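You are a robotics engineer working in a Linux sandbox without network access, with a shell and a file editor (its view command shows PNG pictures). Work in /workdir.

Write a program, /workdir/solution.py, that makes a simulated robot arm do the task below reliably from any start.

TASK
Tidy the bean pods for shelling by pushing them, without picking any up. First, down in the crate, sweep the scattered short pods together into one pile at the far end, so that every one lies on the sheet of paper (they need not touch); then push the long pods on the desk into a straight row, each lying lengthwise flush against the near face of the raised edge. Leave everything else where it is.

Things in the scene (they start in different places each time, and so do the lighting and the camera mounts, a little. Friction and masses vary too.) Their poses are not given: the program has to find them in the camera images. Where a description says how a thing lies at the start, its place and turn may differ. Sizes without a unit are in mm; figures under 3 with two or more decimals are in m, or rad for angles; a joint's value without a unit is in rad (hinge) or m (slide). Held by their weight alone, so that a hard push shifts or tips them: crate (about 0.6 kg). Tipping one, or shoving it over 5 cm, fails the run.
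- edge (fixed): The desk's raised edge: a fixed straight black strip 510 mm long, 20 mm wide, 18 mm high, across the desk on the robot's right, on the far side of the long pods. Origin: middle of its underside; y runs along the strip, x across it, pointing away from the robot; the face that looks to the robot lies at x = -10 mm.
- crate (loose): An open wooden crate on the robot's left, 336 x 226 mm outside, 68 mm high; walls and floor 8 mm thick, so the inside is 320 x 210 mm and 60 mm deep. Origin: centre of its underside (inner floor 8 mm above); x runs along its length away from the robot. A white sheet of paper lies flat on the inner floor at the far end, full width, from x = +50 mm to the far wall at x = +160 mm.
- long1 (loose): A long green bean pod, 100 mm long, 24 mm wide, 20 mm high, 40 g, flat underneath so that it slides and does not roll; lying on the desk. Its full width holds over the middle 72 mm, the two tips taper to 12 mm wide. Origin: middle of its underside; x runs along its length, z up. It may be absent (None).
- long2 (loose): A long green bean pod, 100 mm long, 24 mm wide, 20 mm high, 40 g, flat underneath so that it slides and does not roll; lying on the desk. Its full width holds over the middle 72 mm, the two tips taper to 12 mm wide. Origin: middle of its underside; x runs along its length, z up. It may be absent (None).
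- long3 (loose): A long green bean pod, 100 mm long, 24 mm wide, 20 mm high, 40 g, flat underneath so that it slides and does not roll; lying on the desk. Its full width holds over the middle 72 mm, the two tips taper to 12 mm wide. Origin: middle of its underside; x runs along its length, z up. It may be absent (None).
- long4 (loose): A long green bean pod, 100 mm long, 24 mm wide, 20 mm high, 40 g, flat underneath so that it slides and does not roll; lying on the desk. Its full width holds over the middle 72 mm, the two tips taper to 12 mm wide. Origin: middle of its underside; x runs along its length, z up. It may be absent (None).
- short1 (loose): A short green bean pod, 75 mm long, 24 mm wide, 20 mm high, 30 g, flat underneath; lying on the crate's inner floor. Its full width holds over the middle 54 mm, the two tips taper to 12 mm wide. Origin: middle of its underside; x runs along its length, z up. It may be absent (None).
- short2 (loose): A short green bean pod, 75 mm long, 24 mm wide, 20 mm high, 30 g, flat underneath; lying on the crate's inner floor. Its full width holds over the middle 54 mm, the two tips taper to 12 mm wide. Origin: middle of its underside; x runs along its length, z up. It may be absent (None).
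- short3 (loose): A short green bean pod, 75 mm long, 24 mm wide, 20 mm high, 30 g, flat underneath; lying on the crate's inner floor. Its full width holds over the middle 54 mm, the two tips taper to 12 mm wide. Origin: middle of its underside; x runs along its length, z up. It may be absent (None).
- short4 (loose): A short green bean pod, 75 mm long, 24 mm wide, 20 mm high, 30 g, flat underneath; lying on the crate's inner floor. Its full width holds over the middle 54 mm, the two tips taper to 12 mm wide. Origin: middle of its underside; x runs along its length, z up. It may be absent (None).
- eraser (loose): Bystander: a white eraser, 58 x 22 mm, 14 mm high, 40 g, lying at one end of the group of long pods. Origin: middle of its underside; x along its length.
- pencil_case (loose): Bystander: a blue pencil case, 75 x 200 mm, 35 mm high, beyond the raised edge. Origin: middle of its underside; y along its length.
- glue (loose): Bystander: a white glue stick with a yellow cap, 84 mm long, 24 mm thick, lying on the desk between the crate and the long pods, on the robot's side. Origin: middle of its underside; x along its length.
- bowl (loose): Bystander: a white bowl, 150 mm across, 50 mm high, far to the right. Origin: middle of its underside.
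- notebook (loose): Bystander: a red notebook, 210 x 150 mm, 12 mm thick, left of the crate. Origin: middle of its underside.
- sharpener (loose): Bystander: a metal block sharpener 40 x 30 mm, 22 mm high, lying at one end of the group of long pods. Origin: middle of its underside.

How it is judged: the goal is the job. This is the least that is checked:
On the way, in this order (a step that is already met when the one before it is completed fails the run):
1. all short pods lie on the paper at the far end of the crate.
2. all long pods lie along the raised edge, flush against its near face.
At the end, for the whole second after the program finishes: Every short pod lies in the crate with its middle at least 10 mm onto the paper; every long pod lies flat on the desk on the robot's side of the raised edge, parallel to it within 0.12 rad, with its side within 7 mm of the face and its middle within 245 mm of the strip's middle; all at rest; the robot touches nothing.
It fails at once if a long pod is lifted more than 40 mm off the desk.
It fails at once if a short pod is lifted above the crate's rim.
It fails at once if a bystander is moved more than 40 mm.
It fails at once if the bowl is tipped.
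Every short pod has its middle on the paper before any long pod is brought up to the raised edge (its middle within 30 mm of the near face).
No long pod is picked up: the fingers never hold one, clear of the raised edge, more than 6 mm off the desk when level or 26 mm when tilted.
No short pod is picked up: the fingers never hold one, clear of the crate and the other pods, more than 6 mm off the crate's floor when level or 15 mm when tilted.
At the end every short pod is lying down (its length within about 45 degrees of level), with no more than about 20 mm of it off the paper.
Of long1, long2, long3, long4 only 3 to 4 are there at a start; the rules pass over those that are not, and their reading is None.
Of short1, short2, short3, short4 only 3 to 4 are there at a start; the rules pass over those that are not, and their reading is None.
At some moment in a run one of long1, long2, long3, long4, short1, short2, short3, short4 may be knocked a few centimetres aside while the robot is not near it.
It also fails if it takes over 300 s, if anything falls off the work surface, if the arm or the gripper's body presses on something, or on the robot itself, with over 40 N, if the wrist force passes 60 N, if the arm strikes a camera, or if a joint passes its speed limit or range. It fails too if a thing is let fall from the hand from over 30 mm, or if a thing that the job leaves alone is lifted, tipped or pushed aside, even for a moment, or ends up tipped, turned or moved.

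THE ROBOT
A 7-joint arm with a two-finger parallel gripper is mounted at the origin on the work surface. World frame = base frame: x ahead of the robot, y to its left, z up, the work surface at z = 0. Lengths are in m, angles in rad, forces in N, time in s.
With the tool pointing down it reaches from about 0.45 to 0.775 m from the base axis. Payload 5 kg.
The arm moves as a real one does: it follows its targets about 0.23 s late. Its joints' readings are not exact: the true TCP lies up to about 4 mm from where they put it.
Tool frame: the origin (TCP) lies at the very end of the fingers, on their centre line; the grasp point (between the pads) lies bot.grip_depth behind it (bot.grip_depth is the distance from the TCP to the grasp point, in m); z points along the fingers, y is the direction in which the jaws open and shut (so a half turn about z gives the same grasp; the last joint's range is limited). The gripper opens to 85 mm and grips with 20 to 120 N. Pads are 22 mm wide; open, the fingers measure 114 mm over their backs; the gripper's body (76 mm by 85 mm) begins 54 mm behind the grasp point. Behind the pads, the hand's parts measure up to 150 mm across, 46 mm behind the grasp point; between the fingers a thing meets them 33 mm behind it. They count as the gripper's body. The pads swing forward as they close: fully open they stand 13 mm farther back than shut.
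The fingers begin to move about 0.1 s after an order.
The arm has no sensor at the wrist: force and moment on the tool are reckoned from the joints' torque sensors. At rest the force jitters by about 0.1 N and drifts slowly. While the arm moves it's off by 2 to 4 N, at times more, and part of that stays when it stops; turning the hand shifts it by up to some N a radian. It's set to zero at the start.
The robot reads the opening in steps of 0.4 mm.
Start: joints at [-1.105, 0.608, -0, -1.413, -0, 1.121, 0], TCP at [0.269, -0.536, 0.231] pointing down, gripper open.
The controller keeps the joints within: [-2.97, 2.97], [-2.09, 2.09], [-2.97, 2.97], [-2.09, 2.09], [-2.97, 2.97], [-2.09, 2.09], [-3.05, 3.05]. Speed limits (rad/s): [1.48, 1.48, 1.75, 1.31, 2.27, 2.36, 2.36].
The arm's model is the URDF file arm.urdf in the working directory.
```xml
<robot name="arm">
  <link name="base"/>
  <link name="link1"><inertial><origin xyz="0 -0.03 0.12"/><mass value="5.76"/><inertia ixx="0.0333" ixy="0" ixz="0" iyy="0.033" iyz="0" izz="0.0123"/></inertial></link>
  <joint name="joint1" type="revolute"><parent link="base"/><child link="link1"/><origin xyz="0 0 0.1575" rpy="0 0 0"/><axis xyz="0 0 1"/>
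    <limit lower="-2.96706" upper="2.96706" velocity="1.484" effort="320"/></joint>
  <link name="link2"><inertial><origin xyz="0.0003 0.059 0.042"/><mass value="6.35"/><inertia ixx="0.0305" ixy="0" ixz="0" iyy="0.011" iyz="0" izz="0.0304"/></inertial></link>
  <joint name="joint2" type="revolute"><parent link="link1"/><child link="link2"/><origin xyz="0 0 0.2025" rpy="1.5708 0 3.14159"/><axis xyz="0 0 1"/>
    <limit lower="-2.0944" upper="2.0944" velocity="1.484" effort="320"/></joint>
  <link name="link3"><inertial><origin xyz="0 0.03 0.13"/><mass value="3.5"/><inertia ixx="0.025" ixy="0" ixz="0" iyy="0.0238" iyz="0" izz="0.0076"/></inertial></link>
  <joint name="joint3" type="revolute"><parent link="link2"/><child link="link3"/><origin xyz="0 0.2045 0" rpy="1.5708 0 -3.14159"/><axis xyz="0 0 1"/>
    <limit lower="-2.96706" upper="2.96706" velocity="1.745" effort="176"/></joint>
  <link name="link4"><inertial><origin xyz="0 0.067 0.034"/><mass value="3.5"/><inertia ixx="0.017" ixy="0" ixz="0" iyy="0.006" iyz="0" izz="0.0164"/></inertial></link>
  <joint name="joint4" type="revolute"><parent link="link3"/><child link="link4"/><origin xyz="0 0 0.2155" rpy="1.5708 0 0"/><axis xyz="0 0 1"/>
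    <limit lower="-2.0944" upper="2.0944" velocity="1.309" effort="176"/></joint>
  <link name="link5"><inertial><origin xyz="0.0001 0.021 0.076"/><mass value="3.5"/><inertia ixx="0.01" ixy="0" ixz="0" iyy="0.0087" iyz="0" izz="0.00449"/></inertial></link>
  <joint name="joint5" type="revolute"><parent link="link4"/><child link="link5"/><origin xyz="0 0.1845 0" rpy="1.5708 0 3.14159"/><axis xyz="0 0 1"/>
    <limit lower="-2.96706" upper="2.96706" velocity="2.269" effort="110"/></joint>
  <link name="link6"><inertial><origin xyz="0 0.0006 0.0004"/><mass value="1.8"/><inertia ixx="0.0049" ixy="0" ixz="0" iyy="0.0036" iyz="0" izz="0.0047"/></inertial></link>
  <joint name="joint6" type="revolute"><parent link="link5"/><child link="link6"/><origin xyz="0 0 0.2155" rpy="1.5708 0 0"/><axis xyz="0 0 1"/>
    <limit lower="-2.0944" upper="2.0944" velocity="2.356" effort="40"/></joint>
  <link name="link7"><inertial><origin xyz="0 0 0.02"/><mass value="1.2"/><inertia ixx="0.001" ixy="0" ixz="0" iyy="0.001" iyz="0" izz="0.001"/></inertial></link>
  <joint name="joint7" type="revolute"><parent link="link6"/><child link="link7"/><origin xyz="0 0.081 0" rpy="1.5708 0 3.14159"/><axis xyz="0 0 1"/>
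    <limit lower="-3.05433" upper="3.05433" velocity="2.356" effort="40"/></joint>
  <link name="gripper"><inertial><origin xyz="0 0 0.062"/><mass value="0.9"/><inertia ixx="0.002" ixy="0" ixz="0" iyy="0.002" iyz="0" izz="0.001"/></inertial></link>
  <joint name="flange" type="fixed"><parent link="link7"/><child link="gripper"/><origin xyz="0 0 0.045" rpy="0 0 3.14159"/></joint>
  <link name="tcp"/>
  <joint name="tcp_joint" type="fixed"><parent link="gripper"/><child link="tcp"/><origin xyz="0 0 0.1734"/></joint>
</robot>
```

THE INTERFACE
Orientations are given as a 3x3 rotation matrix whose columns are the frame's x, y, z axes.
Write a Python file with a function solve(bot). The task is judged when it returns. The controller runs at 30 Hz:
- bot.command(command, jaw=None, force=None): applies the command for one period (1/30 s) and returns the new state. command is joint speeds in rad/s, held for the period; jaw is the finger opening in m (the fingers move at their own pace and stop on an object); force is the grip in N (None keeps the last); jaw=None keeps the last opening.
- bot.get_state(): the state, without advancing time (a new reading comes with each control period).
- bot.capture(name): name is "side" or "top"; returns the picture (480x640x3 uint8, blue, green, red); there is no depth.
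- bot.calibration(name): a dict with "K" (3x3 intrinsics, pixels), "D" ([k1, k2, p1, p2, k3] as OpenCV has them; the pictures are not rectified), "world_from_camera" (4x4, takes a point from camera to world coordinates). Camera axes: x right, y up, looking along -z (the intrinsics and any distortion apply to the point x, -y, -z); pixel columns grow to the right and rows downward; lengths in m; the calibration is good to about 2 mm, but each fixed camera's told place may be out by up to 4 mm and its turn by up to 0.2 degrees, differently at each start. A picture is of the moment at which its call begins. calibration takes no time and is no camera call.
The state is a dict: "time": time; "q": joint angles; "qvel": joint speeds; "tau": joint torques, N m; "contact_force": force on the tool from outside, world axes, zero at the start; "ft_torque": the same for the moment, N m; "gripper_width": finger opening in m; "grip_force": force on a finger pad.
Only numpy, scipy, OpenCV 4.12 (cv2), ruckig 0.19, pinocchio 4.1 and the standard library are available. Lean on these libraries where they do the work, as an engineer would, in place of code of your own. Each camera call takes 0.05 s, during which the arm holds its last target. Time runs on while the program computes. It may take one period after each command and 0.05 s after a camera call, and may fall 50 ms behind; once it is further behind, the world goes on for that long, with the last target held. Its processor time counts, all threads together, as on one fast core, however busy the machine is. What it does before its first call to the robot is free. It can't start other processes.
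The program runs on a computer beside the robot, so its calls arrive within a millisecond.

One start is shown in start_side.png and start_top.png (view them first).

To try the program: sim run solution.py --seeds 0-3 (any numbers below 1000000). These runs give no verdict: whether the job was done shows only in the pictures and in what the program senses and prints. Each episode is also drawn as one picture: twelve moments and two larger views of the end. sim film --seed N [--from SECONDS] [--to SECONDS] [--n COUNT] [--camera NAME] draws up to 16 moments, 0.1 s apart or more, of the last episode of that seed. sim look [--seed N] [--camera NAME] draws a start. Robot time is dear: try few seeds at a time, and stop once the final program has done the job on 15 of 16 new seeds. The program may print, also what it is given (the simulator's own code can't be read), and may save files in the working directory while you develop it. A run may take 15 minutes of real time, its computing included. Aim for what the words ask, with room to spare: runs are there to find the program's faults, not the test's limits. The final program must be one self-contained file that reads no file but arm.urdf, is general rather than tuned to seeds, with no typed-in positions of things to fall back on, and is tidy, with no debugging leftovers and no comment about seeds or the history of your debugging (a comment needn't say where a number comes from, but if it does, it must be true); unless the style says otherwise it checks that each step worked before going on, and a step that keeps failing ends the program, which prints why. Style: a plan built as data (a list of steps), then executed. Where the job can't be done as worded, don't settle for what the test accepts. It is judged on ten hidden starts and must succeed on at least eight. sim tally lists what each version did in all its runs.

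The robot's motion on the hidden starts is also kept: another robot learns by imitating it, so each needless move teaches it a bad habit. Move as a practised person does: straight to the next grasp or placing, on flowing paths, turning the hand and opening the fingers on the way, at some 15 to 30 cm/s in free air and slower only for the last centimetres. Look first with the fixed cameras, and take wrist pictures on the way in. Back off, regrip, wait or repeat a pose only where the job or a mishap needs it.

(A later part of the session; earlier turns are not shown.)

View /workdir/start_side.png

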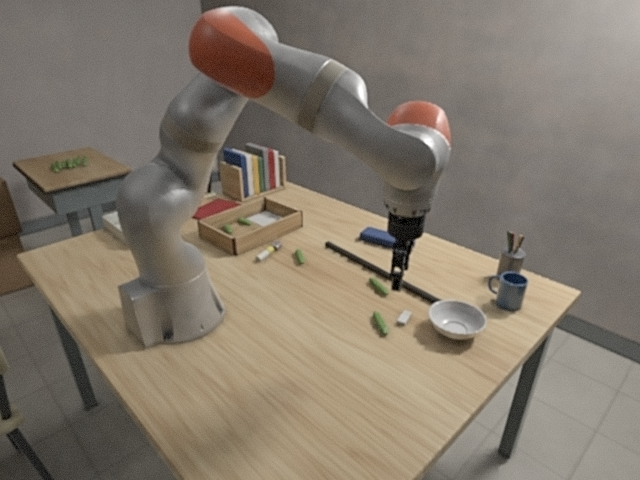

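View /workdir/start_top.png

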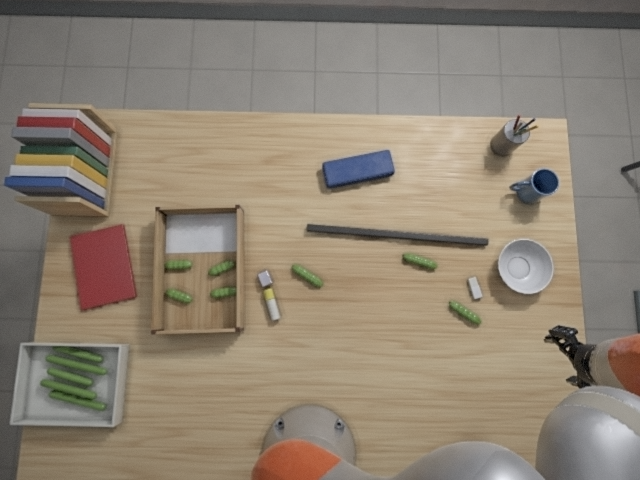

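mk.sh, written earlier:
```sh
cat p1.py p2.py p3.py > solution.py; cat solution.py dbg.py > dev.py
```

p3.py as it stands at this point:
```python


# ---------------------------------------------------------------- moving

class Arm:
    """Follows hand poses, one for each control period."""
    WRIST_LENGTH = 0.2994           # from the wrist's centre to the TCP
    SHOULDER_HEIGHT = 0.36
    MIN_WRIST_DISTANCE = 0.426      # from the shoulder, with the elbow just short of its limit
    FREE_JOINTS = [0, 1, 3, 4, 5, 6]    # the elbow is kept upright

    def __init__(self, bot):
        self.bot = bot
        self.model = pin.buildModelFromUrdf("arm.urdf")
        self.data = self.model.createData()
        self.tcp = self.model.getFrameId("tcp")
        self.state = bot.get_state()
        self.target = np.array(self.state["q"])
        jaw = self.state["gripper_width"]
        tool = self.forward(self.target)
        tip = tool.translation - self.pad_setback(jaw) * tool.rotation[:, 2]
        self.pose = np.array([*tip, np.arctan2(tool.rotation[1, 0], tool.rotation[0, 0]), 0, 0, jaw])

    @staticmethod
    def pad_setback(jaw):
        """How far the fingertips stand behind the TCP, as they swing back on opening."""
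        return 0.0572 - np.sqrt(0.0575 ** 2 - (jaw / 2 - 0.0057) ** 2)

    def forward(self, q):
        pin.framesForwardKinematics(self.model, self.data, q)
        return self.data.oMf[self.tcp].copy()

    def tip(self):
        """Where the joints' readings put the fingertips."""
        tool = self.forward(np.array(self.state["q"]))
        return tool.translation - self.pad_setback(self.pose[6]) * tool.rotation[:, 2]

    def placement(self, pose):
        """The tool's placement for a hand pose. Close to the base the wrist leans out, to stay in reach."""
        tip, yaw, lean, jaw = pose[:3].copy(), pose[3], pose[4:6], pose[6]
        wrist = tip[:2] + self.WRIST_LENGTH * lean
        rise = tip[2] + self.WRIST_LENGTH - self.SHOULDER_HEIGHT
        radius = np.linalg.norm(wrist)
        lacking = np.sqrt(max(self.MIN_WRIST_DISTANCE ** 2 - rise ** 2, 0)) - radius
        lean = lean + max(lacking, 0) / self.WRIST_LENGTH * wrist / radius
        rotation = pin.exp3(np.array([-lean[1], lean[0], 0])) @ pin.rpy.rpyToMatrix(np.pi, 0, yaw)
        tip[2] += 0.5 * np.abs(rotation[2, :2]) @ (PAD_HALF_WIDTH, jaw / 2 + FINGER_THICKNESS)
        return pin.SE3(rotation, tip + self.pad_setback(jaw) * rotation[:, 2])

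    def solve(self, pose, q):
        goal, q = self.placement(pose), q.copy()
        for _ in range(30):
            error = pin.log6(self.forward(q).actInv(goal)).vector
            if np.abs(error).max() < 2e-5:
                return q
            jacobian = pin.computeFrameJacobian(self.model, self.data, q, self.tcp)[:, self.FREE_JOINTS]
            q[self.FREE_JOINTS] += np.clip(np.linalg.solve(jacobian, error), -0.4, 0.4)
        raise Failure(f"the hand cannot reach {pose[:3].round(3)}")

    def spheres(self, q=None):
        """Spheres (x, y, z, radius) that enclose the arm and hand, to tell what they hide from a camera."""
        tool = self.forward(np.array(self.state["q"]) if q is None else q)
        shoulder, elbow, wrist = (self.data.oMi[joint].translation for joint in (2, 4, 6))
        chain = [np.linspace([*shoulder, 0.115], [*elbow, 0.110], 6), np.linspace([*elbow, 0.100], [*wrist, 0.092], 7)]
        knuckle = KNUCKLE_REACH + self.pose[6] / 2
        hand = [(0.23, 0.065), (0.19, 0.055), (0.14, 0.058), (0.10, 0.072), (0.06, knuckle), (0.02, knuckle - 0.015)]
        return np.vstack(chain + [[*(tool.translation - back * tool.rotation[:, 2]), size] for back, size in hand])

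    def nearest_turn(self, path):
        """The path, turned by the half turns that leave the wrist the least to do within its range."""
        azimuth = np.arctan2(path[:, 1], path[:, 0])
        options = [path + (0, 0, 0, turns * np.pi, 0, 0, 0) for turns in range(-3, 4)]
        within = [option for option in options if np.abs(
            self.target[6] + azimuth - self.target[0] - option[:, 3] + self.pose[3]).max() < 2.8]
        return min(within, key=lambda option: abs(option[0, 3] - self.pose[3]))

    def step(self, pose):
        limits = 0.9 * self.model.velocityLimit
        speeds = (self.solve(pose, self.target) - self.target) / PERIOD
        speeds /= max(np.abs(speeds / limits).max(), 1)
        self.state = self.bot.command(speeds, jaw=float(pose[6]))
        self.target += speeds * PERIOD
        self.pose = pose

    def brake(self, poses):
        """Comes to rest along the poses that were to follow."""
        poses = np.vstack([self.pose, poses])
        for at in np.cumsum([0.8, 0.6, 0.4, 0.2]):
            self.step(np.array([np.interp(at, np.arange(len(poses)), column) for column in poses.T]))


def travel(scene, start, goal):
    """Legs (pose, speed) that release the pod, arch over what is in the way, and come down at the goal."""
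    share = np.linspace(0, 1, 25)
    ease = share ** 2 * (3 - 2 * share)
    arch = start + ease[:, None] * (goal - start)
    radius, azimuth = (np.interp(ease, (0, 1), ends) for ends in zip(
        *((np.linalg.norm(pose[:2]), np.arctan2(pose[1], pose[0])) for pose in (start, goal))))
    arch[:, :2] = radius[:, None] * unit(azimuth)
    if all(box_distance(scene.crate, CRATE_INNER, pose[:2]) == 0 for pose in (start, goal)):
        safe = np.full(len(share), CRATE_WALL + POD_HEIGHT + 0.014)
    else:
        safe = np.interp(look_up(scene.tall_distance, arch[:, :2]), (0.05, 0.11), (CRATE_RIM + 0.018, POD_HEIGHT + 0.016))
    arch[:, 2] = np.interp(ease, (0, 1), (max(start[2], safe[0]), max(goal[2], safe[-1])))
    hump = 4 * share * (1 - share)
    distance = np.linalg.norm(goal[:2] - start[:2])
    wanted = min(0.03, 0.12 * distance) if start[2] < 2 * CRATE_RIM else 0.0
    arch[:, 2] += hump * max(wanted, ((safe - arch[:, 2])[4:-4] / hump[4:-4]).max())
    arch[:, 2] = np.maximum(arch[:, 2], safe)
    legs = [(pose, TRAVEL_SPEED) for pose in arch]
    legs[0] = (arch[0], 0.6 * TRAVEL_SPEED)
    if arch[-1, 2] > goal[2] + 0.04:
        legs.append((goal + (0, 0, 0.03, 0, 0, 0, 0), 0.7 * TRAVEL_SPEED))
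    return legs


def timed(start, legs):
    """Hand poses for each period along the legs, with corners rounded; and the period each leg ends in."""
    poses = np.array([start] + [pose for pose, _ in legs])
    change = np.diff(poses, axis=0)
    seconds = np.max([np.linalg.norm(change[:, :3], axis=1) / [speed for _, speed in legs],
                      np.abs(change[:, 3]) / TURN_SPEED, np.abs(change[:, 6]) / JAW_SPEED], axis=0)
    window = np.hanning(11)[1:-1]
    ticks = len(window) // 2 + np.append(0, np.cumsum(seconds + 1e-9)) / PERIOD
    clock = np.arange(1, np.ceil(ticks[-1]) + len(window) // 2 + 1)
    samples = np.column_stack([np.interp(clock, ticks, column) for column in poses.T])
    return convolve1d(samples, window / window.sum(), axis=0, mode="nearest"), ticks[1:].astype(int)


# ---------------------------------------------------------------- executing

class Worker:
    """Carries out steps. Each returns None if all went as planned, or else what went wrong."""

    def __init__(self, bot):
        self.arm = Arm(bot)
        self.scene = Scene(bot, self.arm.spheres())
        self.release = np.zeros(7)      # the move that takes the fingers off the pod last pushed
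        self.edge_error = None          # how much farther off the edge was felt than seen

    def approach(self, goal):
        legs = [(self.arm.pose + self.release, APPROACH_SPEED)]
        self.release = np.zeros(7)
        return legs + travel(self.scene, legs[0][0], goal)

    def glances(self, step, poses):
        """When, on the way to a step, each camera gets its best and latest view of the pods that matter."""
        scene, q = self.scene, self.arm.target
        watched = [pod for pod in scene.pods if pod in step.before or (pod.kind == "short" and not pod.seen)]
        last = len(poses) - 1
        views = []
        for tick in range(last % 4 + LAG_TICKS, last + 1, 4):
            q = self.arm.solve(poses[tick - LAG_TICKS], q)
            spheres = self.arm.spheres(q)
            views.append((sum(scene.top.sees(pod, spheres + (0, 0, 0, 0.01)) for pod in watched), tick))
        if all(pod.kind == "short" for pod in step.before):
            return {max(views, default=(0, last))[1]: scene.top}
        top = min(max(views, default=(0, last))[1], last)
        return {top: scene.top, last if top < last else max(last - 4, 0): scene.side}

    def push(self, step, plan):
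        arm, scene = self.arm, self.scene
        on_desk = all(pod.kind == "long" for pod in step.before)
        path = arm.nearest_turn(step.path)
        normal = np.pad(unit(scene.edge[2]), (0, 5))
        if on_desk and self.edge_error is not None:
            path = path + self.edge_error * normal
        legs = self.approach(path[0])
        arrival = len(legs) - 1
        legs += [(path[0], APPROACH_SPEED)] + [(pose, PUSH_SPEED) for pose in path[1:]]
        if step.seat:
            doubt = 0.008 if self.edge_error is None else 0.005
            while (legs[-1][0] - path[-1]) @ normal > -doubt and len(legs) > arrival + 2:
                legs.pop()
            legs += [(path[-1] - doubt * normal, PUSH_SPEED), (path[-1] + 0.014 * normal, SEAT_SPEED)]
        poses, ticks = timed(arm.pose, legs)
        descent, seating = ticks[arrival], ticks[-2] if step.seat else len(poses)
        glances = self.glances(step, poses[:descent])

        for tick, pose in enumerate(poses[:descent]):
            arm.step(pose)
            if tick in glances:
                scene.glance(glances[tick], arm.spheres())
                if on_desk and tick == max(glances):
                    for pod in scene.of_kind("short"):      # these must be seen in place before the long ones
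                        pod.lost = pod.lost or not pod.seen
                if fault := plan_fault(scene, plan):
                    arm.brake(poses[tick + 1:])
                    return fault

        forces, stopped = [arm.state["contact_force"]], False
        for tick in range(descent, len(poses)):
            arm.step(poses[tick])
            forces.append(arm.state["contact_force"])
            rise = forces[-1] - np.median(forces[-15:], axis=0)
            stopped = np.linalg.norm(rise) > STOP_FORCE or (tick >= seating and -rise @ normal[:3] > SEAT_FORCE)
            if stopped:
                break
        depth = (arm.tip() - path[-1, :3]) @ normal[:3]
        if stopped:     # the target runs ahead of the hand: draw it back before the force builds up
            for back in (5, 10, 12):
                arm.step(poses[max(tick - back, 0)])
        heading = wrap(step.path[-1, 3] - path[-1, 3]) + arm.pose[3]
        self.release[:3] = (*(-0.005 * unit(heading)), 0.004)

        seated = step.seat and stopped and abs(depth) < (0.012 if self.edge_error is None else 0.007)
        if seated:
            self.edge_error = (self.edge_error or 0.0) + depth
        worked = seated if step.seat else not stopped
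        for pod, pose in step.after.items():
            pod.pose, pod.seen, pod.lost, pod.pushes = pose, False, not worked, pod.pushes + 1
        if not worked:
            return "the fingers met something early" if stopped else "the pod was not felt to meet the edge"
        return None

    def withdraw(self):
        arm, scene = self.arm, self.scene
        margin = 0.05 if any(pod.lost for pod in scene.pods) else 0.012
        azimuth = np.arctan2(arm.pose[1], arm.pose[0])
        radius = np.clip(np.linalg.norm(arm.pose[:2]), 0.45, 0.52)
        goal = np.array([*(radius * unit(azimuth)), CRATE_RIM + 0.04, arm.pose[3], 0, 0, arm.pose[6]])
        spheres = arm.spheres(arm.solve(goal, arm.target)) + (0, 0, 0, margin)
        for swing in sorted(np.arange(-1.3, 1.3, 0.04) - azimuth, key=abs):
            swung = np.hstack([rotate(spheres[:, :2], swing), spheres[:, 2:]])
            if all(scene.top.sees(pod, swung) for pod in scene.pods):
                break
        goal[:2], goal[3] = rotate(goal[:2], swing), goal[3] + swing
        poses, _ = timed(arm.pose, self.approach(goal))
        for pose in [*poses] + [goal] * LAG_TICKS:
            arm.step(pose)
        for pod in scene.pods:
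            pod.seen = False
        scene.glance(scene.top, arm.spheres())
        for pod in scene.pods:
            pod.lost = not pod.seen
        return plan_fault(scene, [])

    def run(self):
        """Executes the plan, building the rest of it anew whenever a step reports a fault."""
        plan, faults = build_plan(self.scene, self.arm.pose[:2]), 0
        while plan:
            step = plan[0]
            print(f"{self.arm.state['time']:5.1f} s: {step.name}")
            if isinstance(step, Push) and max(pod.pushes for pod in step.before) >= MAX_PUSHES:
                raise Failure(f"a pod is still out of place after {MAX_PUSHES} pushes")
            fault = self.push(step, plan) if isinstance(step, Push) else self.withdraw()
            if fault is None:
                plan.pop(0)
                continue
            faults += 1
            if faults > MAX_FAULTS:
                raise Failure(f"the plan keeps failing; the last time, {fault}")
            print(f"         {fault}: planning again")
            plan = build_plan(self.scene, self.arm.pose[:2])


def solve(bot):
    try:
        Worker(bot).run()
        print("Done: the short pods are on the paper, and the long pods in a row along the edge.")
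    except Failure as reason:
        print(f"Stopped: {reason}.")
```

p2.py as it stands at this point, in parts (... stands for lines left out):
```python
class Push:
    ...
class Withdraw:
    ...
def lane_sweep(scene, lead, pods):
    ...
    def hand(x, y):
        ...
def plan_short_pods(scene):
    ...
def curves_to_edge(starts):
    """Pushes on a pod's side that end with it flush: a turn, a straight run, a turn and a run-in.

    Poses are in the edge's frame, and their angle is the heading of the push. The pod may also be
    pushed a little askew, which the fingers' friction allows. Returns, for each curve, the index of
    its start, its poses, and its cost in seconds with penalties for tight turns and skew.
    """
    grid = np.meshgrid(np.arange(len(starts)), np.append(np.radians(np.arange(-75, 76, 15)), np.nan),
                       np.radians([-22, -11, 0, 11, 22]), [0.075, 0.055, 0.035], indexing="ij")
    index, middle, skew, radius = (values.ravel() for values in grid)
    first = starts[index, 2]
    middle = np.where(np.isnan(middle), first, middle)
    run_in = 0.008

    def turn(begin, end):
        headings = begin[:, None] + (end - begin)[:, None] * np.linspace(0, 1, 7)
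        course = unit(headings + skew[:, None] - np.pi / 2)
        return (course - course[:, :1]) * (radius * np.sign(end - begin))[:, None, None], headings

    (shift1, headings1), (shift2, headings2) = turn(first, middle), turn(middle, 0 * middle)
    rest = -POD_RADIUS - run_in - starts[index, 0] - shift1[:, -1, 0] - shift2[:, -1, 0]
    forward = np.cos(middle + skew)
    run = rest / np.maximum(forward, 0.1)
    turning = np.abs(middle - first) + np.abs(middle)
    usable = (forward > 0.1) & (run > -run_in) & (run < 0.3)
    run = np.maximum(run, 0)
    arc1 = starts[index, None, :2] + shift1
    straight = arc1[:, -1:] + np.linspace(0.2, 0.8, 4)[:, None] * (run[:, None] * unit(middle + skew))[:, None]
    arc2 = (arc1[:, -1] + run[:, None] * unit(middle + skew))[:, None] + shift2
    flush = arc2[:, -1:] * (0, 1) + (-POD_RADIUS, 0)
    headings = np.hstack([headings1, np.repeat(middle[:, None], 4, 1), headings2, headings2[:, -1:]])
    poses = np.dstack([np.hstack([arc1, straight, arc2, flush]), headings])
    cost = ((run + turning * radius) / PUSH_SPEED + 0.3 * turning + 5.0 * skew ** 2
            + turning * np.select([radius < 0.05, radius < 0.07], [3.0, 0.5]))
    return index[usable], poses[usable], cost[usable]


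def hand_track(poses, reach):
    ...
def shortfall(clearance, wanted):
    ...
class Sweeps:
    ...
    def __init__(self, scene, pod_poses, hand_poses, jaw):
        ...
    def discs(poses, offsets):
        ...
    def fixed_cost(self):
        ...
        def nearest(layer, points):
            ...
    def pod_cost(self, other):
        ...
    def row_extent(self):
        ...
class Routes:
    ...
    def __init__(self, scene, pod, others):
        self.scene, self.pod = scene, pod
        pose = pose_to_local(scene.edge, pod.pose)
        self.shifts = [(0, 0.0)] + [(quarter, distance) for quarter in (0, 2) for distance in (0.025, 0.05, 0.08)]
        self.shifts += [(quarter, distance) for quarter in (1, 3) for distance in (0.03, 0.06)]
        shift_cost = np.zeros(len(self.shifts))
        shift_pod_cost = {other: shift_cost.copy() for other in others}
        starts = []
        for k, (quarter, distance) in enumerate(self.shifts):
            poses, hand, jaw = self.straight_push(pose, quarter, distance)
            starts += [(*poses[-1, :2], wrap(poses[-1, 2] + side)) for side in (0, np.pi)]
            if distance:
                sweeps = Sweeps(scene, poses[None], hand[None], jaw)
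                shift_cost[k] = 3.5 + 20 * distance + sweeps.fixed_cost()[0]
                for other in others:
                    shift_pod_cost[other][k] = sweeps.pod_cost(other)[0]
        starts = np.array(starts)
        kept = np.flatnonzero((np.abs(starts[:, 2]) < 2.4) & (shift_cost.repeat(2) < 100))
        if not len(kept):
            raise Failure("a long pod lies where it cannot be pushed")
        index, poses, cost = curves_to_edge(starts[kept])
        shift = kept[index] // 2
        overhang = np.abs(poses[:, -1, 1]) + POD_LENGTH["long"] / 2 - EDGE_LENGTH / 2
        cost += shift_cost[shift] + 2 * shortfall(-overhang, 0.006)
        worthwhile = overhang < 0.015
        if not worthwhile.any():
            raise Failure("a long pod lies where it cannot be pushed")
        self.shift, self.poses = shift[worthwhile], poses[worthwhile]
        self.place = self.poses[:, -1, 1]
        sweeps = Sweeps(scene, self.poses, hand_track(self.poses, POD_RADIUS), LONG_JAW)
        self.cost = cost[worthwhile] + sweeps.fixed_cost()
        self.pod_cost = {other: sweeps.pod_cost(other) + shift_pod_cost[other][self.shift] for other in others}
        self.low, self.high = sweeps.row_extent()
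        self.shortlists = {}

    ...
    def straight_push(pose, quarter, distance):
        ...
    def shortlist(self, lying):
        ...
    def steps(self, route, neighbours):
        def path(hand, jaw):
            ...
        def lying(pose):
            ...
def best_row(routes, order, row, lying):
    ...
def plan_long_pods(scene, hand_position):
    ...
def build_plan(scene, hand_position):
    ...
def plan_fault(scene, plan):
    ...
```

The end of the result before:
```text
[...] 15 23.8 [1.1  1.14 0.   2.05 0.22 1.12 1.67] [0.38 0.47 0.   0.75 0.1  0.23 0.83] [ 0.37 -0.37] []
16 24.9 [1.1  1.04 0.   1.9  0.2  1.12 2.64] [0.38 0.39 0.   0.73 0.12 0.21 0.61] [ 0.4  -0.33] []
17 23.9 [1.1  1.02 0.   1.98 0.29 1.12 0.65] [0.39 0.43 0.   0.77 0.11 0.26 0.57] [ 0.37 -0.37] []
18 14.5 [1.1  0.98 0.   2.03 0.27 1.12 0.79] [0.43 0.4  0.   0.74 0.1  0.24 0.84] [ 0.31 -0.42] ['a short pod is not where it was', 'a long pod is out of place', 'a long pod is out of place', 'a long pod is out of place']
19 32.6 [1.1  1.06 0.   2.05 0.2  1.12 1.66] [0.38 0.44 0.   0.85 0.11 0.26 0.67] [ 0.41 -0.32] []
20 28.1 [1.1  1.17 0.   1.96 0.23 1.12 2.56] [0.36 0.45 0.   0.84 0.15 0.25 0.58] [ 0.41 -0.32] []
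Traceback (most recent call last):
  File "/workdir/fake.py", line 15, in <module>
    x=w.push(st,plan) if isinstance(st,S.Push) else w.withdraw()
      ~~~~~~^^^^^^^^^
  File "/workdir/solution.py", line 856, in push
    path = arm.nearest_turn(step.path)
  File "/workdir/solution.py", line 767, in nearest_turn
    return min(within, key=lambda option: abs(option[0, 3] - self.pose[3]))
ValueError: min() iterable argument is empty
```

```bash
cd /workdir; python - <<'E'
s=open('p3.py').read()
a=s.index("        within = [option"); b=s.index("    def step(self")
s=s[:a]+"""
        def effort(option):
            last_joint = self.target[6] + azimuth - self.target[0] - option[:, 3] + self.pose[3]
            return max(np.abs(last_joint).max(), 2.8), abs(option[0, 3] - self.pose[3])

        return min(options, key=effort)

"""+s[b:]
open('p3.py','w').write(s)
s=open('p2.py').read()
s=s.replace("np.abs(starts[:, 2]) < 2.4","np.abs(starts[:, 2]) < 2.3")
s=s.replace("(run < 0.3)","(run < 0.3) & (np.abs(middle - first) < 2.3)")
open('p2.py','w').write(s)
E
sh mk.sh; time sim run dev.py --seeds 1; ls pics
```

```text
seed 1: ran (24.65 s, 0.35 s of it while the program computed)
  peaks (forces smoothed over 0.04 s; joint_speed as a share of its limit): {'wrist_N': 36.33, 'joint_speed': 0.72}
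  printed:
      0.0 s: sweep 2 short pod(s) onto the paper
               glance top vis 1010100
      6.6 s: sweep 2 short pod(s) onto the paper
               glance top vis 0000111
     10.1 s: push a long pod to the edge
               glance top vis 1111000 s*:(-6,9,0) s*:(-6,-13,-1) s*:(-9,4,-0) s*:(-9,-0,-1)
               glance side vis 1010111
             edge_error 3.5
     14.6 s: push a long pod to the edge
               glance top vis 1111101 l*:(1,3,0)
               glance side vis 0000101
             edge_error 4.3
     18.5 s: push a long pod to the edge
               glance top vis 1111010 l*:(0,5,-0)
               glance side vis 1111100
             edge_error 2.4
     22.0 s: withdraw and check
               glance top vis 1111111 s*:(-0,1,-2) s*:(-0,-1,-0) s*:(0,-0,-1) s*:(-0,0,0) l*:(0,5,0) l*:(0,-0,-0) l*:(0,-0,0)
    Done: the short pods are on the paper, and the long pods in a row along the edge.
    END t=23.3 long (-0.3,-79,0.2) (-0.6,206,-0.4) (-0.8,90,0.4) short (96,55,-1) (96,-56,-4) (117,51,-1) (117,-47,-1)
    log 310125
seed 1 drawn, picture: /workdir/pics/film_33_1.png
1 run
film_33_1.png

real	0m24.788s
user	0m0.039s
sys	0m0.004s
```

View /workdir/pics/film_33_1.png

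```bash
cd /workdir; cat > plot.py <<'E'
import pickle,sys,numpy as np,cv2,solution as S
L=pickle.load(open(f'logs/{sys.argv[1]}.pk','rb'))
class B:
    def get_state(s): return L['cmd'][0][2]
    def calibration(s,n): return L['ct' if n=='top' else 'cs']
a=S.Arm(B())
t=np.array([c[2]['time'] for c in L['cmd']]); q=np.array([c[2]['q'] for c in L['cmd']]); F=np.array([c[2]['contact_force'] for c in L['cmd']])
qc=q[0]+np.cumsum([c[0] for c in L['cmd']],0)/30
P=np.array([a.forward(x).translation for x in q]); Pc=np.array([a.forward(x).translation for x in qc])
def plot(ys,lo,hi,step):
    im=np.full((300,1900,3),255,'u1'); Y=lambda v:(299-(v-lo)/(hi-lo)*299)
    for v in np.arange(lo,hi,step): cv2.line(im,(0,int(Y(v))),(1900,int(Y(v))),(220,220,220)); cv2.putText(im,'%g'%round(v,3),(0,int(Y(v))),0,.4,(0,0,0))
    for s in range(int(t[-1])+1): cv2.putText(im,str(s),(int(s/t[-1]*1900),298),0,.4,(0,0,0))
    for y,c in zip(ys,[(0,0,255),(0,160,0),(255,0,0)]): cv2.polylines(im,[np.int32(np.c_[t/t[-1]*1900,Y(y)])],False,c,1,cv2.LINE_AA)
    return im
v=np.linalg.norm(np.gradient(P,t,axis=0),axis=1)
cv2.imwrite('a.png',np.vstack([plot(F.T,-30,15,5),plot([P[:,2],Pc[:,2]],0,.15,.01),plot([v],0,.4,.05)]))
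if len(sys.argv)>2:
    np.set_printoptions(precision=1,suppress=True)
    k=np.argmin(F[:,0])
    for i in range(k-25,k+10): print('%.2f'%t[i],Pc[i]*1e3,P[i]*1e3,F[i])
    print('first',[( '%.1f'%(np.linalg.norm(Pc[i]-Pc[0])*1e3),'%.1f'%(np.linalg.norm(P[i]-P[0])*1e3)) for i in range(25)])
o=[]
for n,st,im in L['img'][3:]:
    c=S.Camera(B(),n); a.pose[6]=st['gripper_width']; sp=a.spheres(np.array(st['q']))
    f=c.flatten(im,.01)[::2,::2].copy(); pts=S.cell_points(np.ones(S.MAP_SHAPE,bool)).reshape(*S.MAP_SHAPE,2)[::2,::2]
    h=c.hidden(pts.reshape(-1,2),sp).reshape(pts.shape[:2]).astype('u1')
    f=c.flatten(im,.01); cs,_=cv2.findContours(h,cv2.RETR_LIST,cv2.CHAIN_APPROX_NONE); cv2.drawContours(f,[x*2 for x in cs],-1,(0,0,255))
    o.append(f[::-1,::-1][40:320,60:680])
while len(o)%3: o.append(o[0]*0)
cv2.imwrite('b.png',np.vstack([np.hstack(o[i:i+3]) for i in range(0,len(o),3)]))
E
python plot.py 310125 v
```

View /workdir/a.png

View /workdir/b.png

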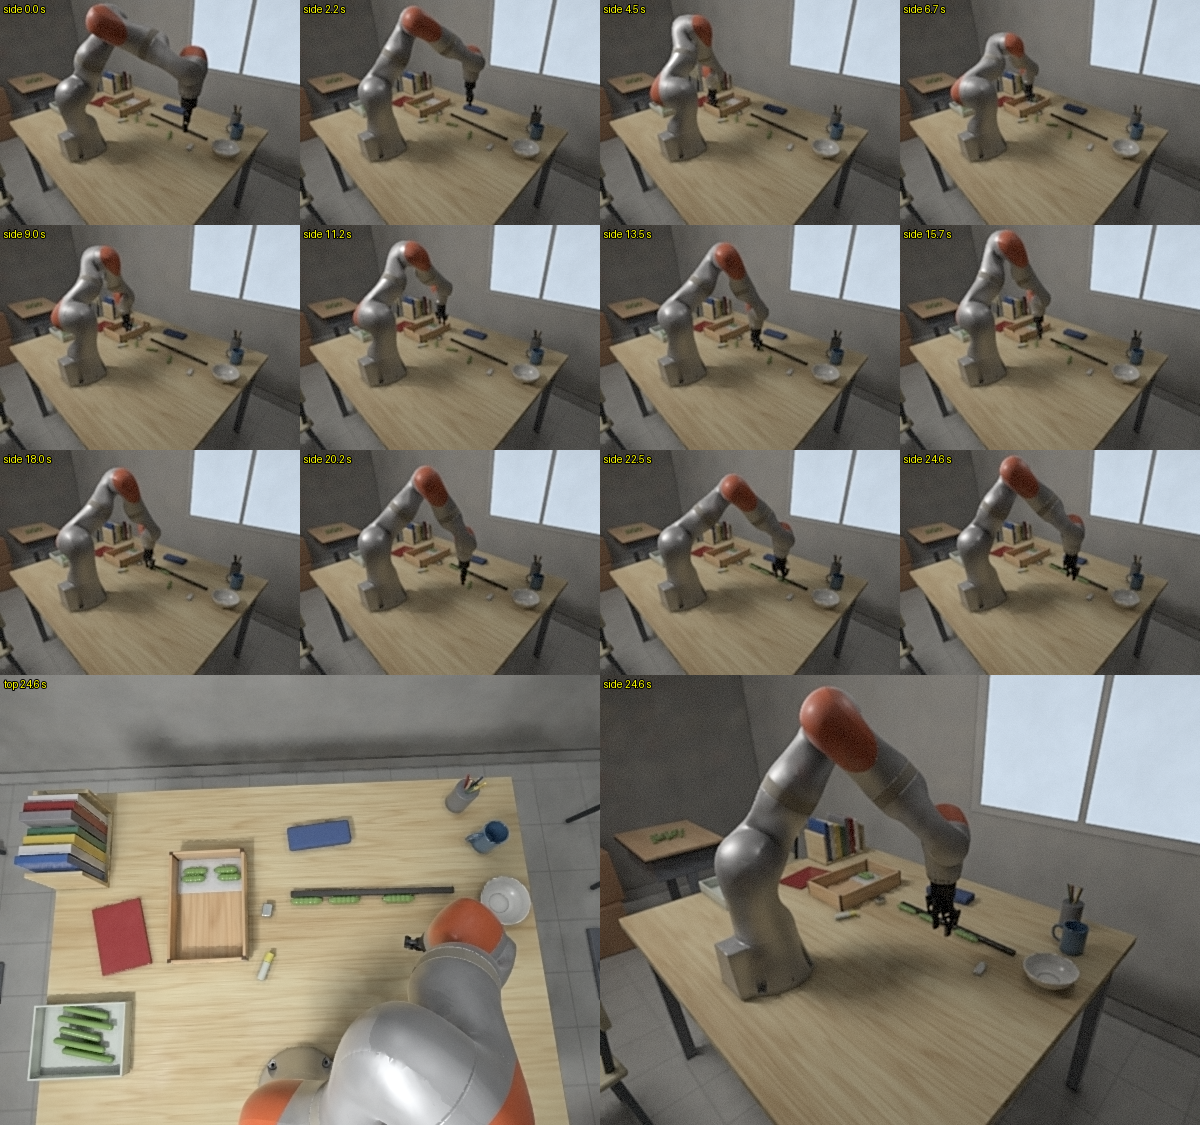

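```text
21.16 [ 493.7 -324.9    4.3] [ 475.6 -318.8    4.3] [ 2.5  3.2 -0.3]
21.19 [ 496.7 -325.     4.3] [ 478.2 -320.     4.3] [ 2.9  3.  -0.1]
21.23 [ 499.7 -325.     4.3] [ 481.  -321.1    4.3] [1.2 2.8 0.4]
21.26 [ 502.7 -325.1    4.3] [ 483.7 -322.     4.3] [ 0.6  4.4 -0.2]
21.29 [ 505.7 -325.1    4.3] [ 486.5 -322.7    4.3] [1.  4.4 0.2]
21.32 [ 508.7 -325.2    4.3] [ 489.4 -323.3    4.3] [1.1 3.2 0.9]
21.36 [ 511.6 -325.2    4.3] [ 492.3 -323.8    4.3] [0.2 2.7 0.2]
21.39 [ 514.4 -325.2    4.3] [ 495.2 -324.1    4.3] [0.6 3.6 0.9]
21.43 [ 516.9 -325.3    4.3] [ 498.1 -324.4    4.3] [0.9 3.3 0.6]
21.46 [ 519.  -325.3    4.3] [ 501.1 -324.6    4.3] [0.4 4.2 0.9]
21.49 [ 520.7 -325.3    4.3] [ 504.  -324.8    4.3] [0.5 4.4 0.7]
21.52 [ 521.9 -325.4    4.3] [ 506.8 -325.     4.3] [2.2 3.7 0.6]
21.56 [ 522.8 -325.4    4.3] [ 509.4 -325.1    4.3] [3.  3.6 0.8]
21.59 [ 523.5 -325.4    4.3] [ 511.9 -325.1    4.3] [3.1 3.2 0.4]
21.62 [ 524.1 -325.4    4.3] [ 514.1 -325.2    4.3] [ 1.2  2.6 -0. ]
21.66 [ 524.8 -325.4    4.3] [ 516.  -325.2    4.3] [1.2 3.1 0.2]
21.69 [ 525.5 -325.4    4.3] [ 517.7 -325.3    4.3] [0.7 3.3 0.4]
21.73 [ 526.1 -325.4    4.3] [ 519.2 -325.3    4.3] [0.7 3.5 0. ]
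21.76 [ 526.8 -325.4    4.3] [ 520.5 -325.3    4.3] [1.8 3.7 0.3]
21.79 [ 527.5 -325.4    4.3] [ 521.6 -325.3    4.3] [ 2.5  4.2 -0.1]
21.82 [ 528.1 -325.4    4.3] [ 522.7 -325.4    4.3] [1.7 4.3 0.7]
21.86 [ 528.8 -325.5    4.3] [ 523.6 -325.4    4.3] [1.3 4.5 0.9]
21.89 [ 529.5 -325.5    4.3] [ 524.  -325.3    4.2] [-14.4   4.2   9.6]
21.93 [ 526.1 -325.4    4.3] [ 524.2 -325.4    4.2] [-22.6   5.4  16.6]
21.96 [ 522.7 -325.4    4.3] [ 524.3 -325.4    4.2] [-29.9   6.   22. ]
21.99 [ 520.7 -325.3    4.3] [ 524.3 -325.4    4.1] [-31.    6.5  24. ]
22.02 [ 520.6 -325.3    4.4] [ 524.2 -325.4    4.2] [-25.1   6.5  20.7]
22.06 [ 520.3 -325.3    4.6] [ 523.9 -325.4    4.2] [-15.8   5.8  13.5]
22.09 [ 519.8 -325.3    5.3] [ 523.7 -325.4    4.2] [-6.7  5.2  5.7]
22.12 [ 519.  -325.3    6.8] [ 523.5 -325.4    4.3] [0.5 4.  0.1]
22.16 [ 518.  -325.3    9.3] [ 523.1 -325.4    4.4] [ 1.6  3.7 -0.3]
22.19 [ 517.1 -325.3   13. ] [ 522.5 -325.4    4.7] [ 1.2  3.7 -0.6]
22.23 [ 516.2 -325.3   17.7] [ 521.7 -325.3    5.2] [ 1.7  3.1 -0.7]
22.26 [ 515.2 -325.5   23.3] [ 520.8 -325.3    6.1] [ 1.9  3.2 -1. ]
22.29 [ 513.5 -326.    29.6] [ 520.  -325.3    7.6] [ 1.7  3.2 -0.9]
first [('0.0', '0.0'), ('0.9', '0.0'), ('3.1', '0.0'), ('7.1', '0.1'), ('13.0', '0.4'), ('20.8', '1.1'), ('29.9', '2.4'), ('39.7', '4.7'), ('49.7', '8.1'), ('59.6', '12.6'), ('69.6', '18.2'), ('79.5', '24.8'), ('89.5', '32.1'), ('99.4', '40.1'), ('109.4', '48.6'), ('119.3', '57.4'), ('129.2', '66.5'), ('139.1', '75.8'), ('149.0', '85.3'), ('158.9', '94.9'), ('168.8', '104.6'), ('178.7', '114.3'), ('188.5', '124.1'), ('198.4', '133.9'), ('208.2', '143.7')]
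```

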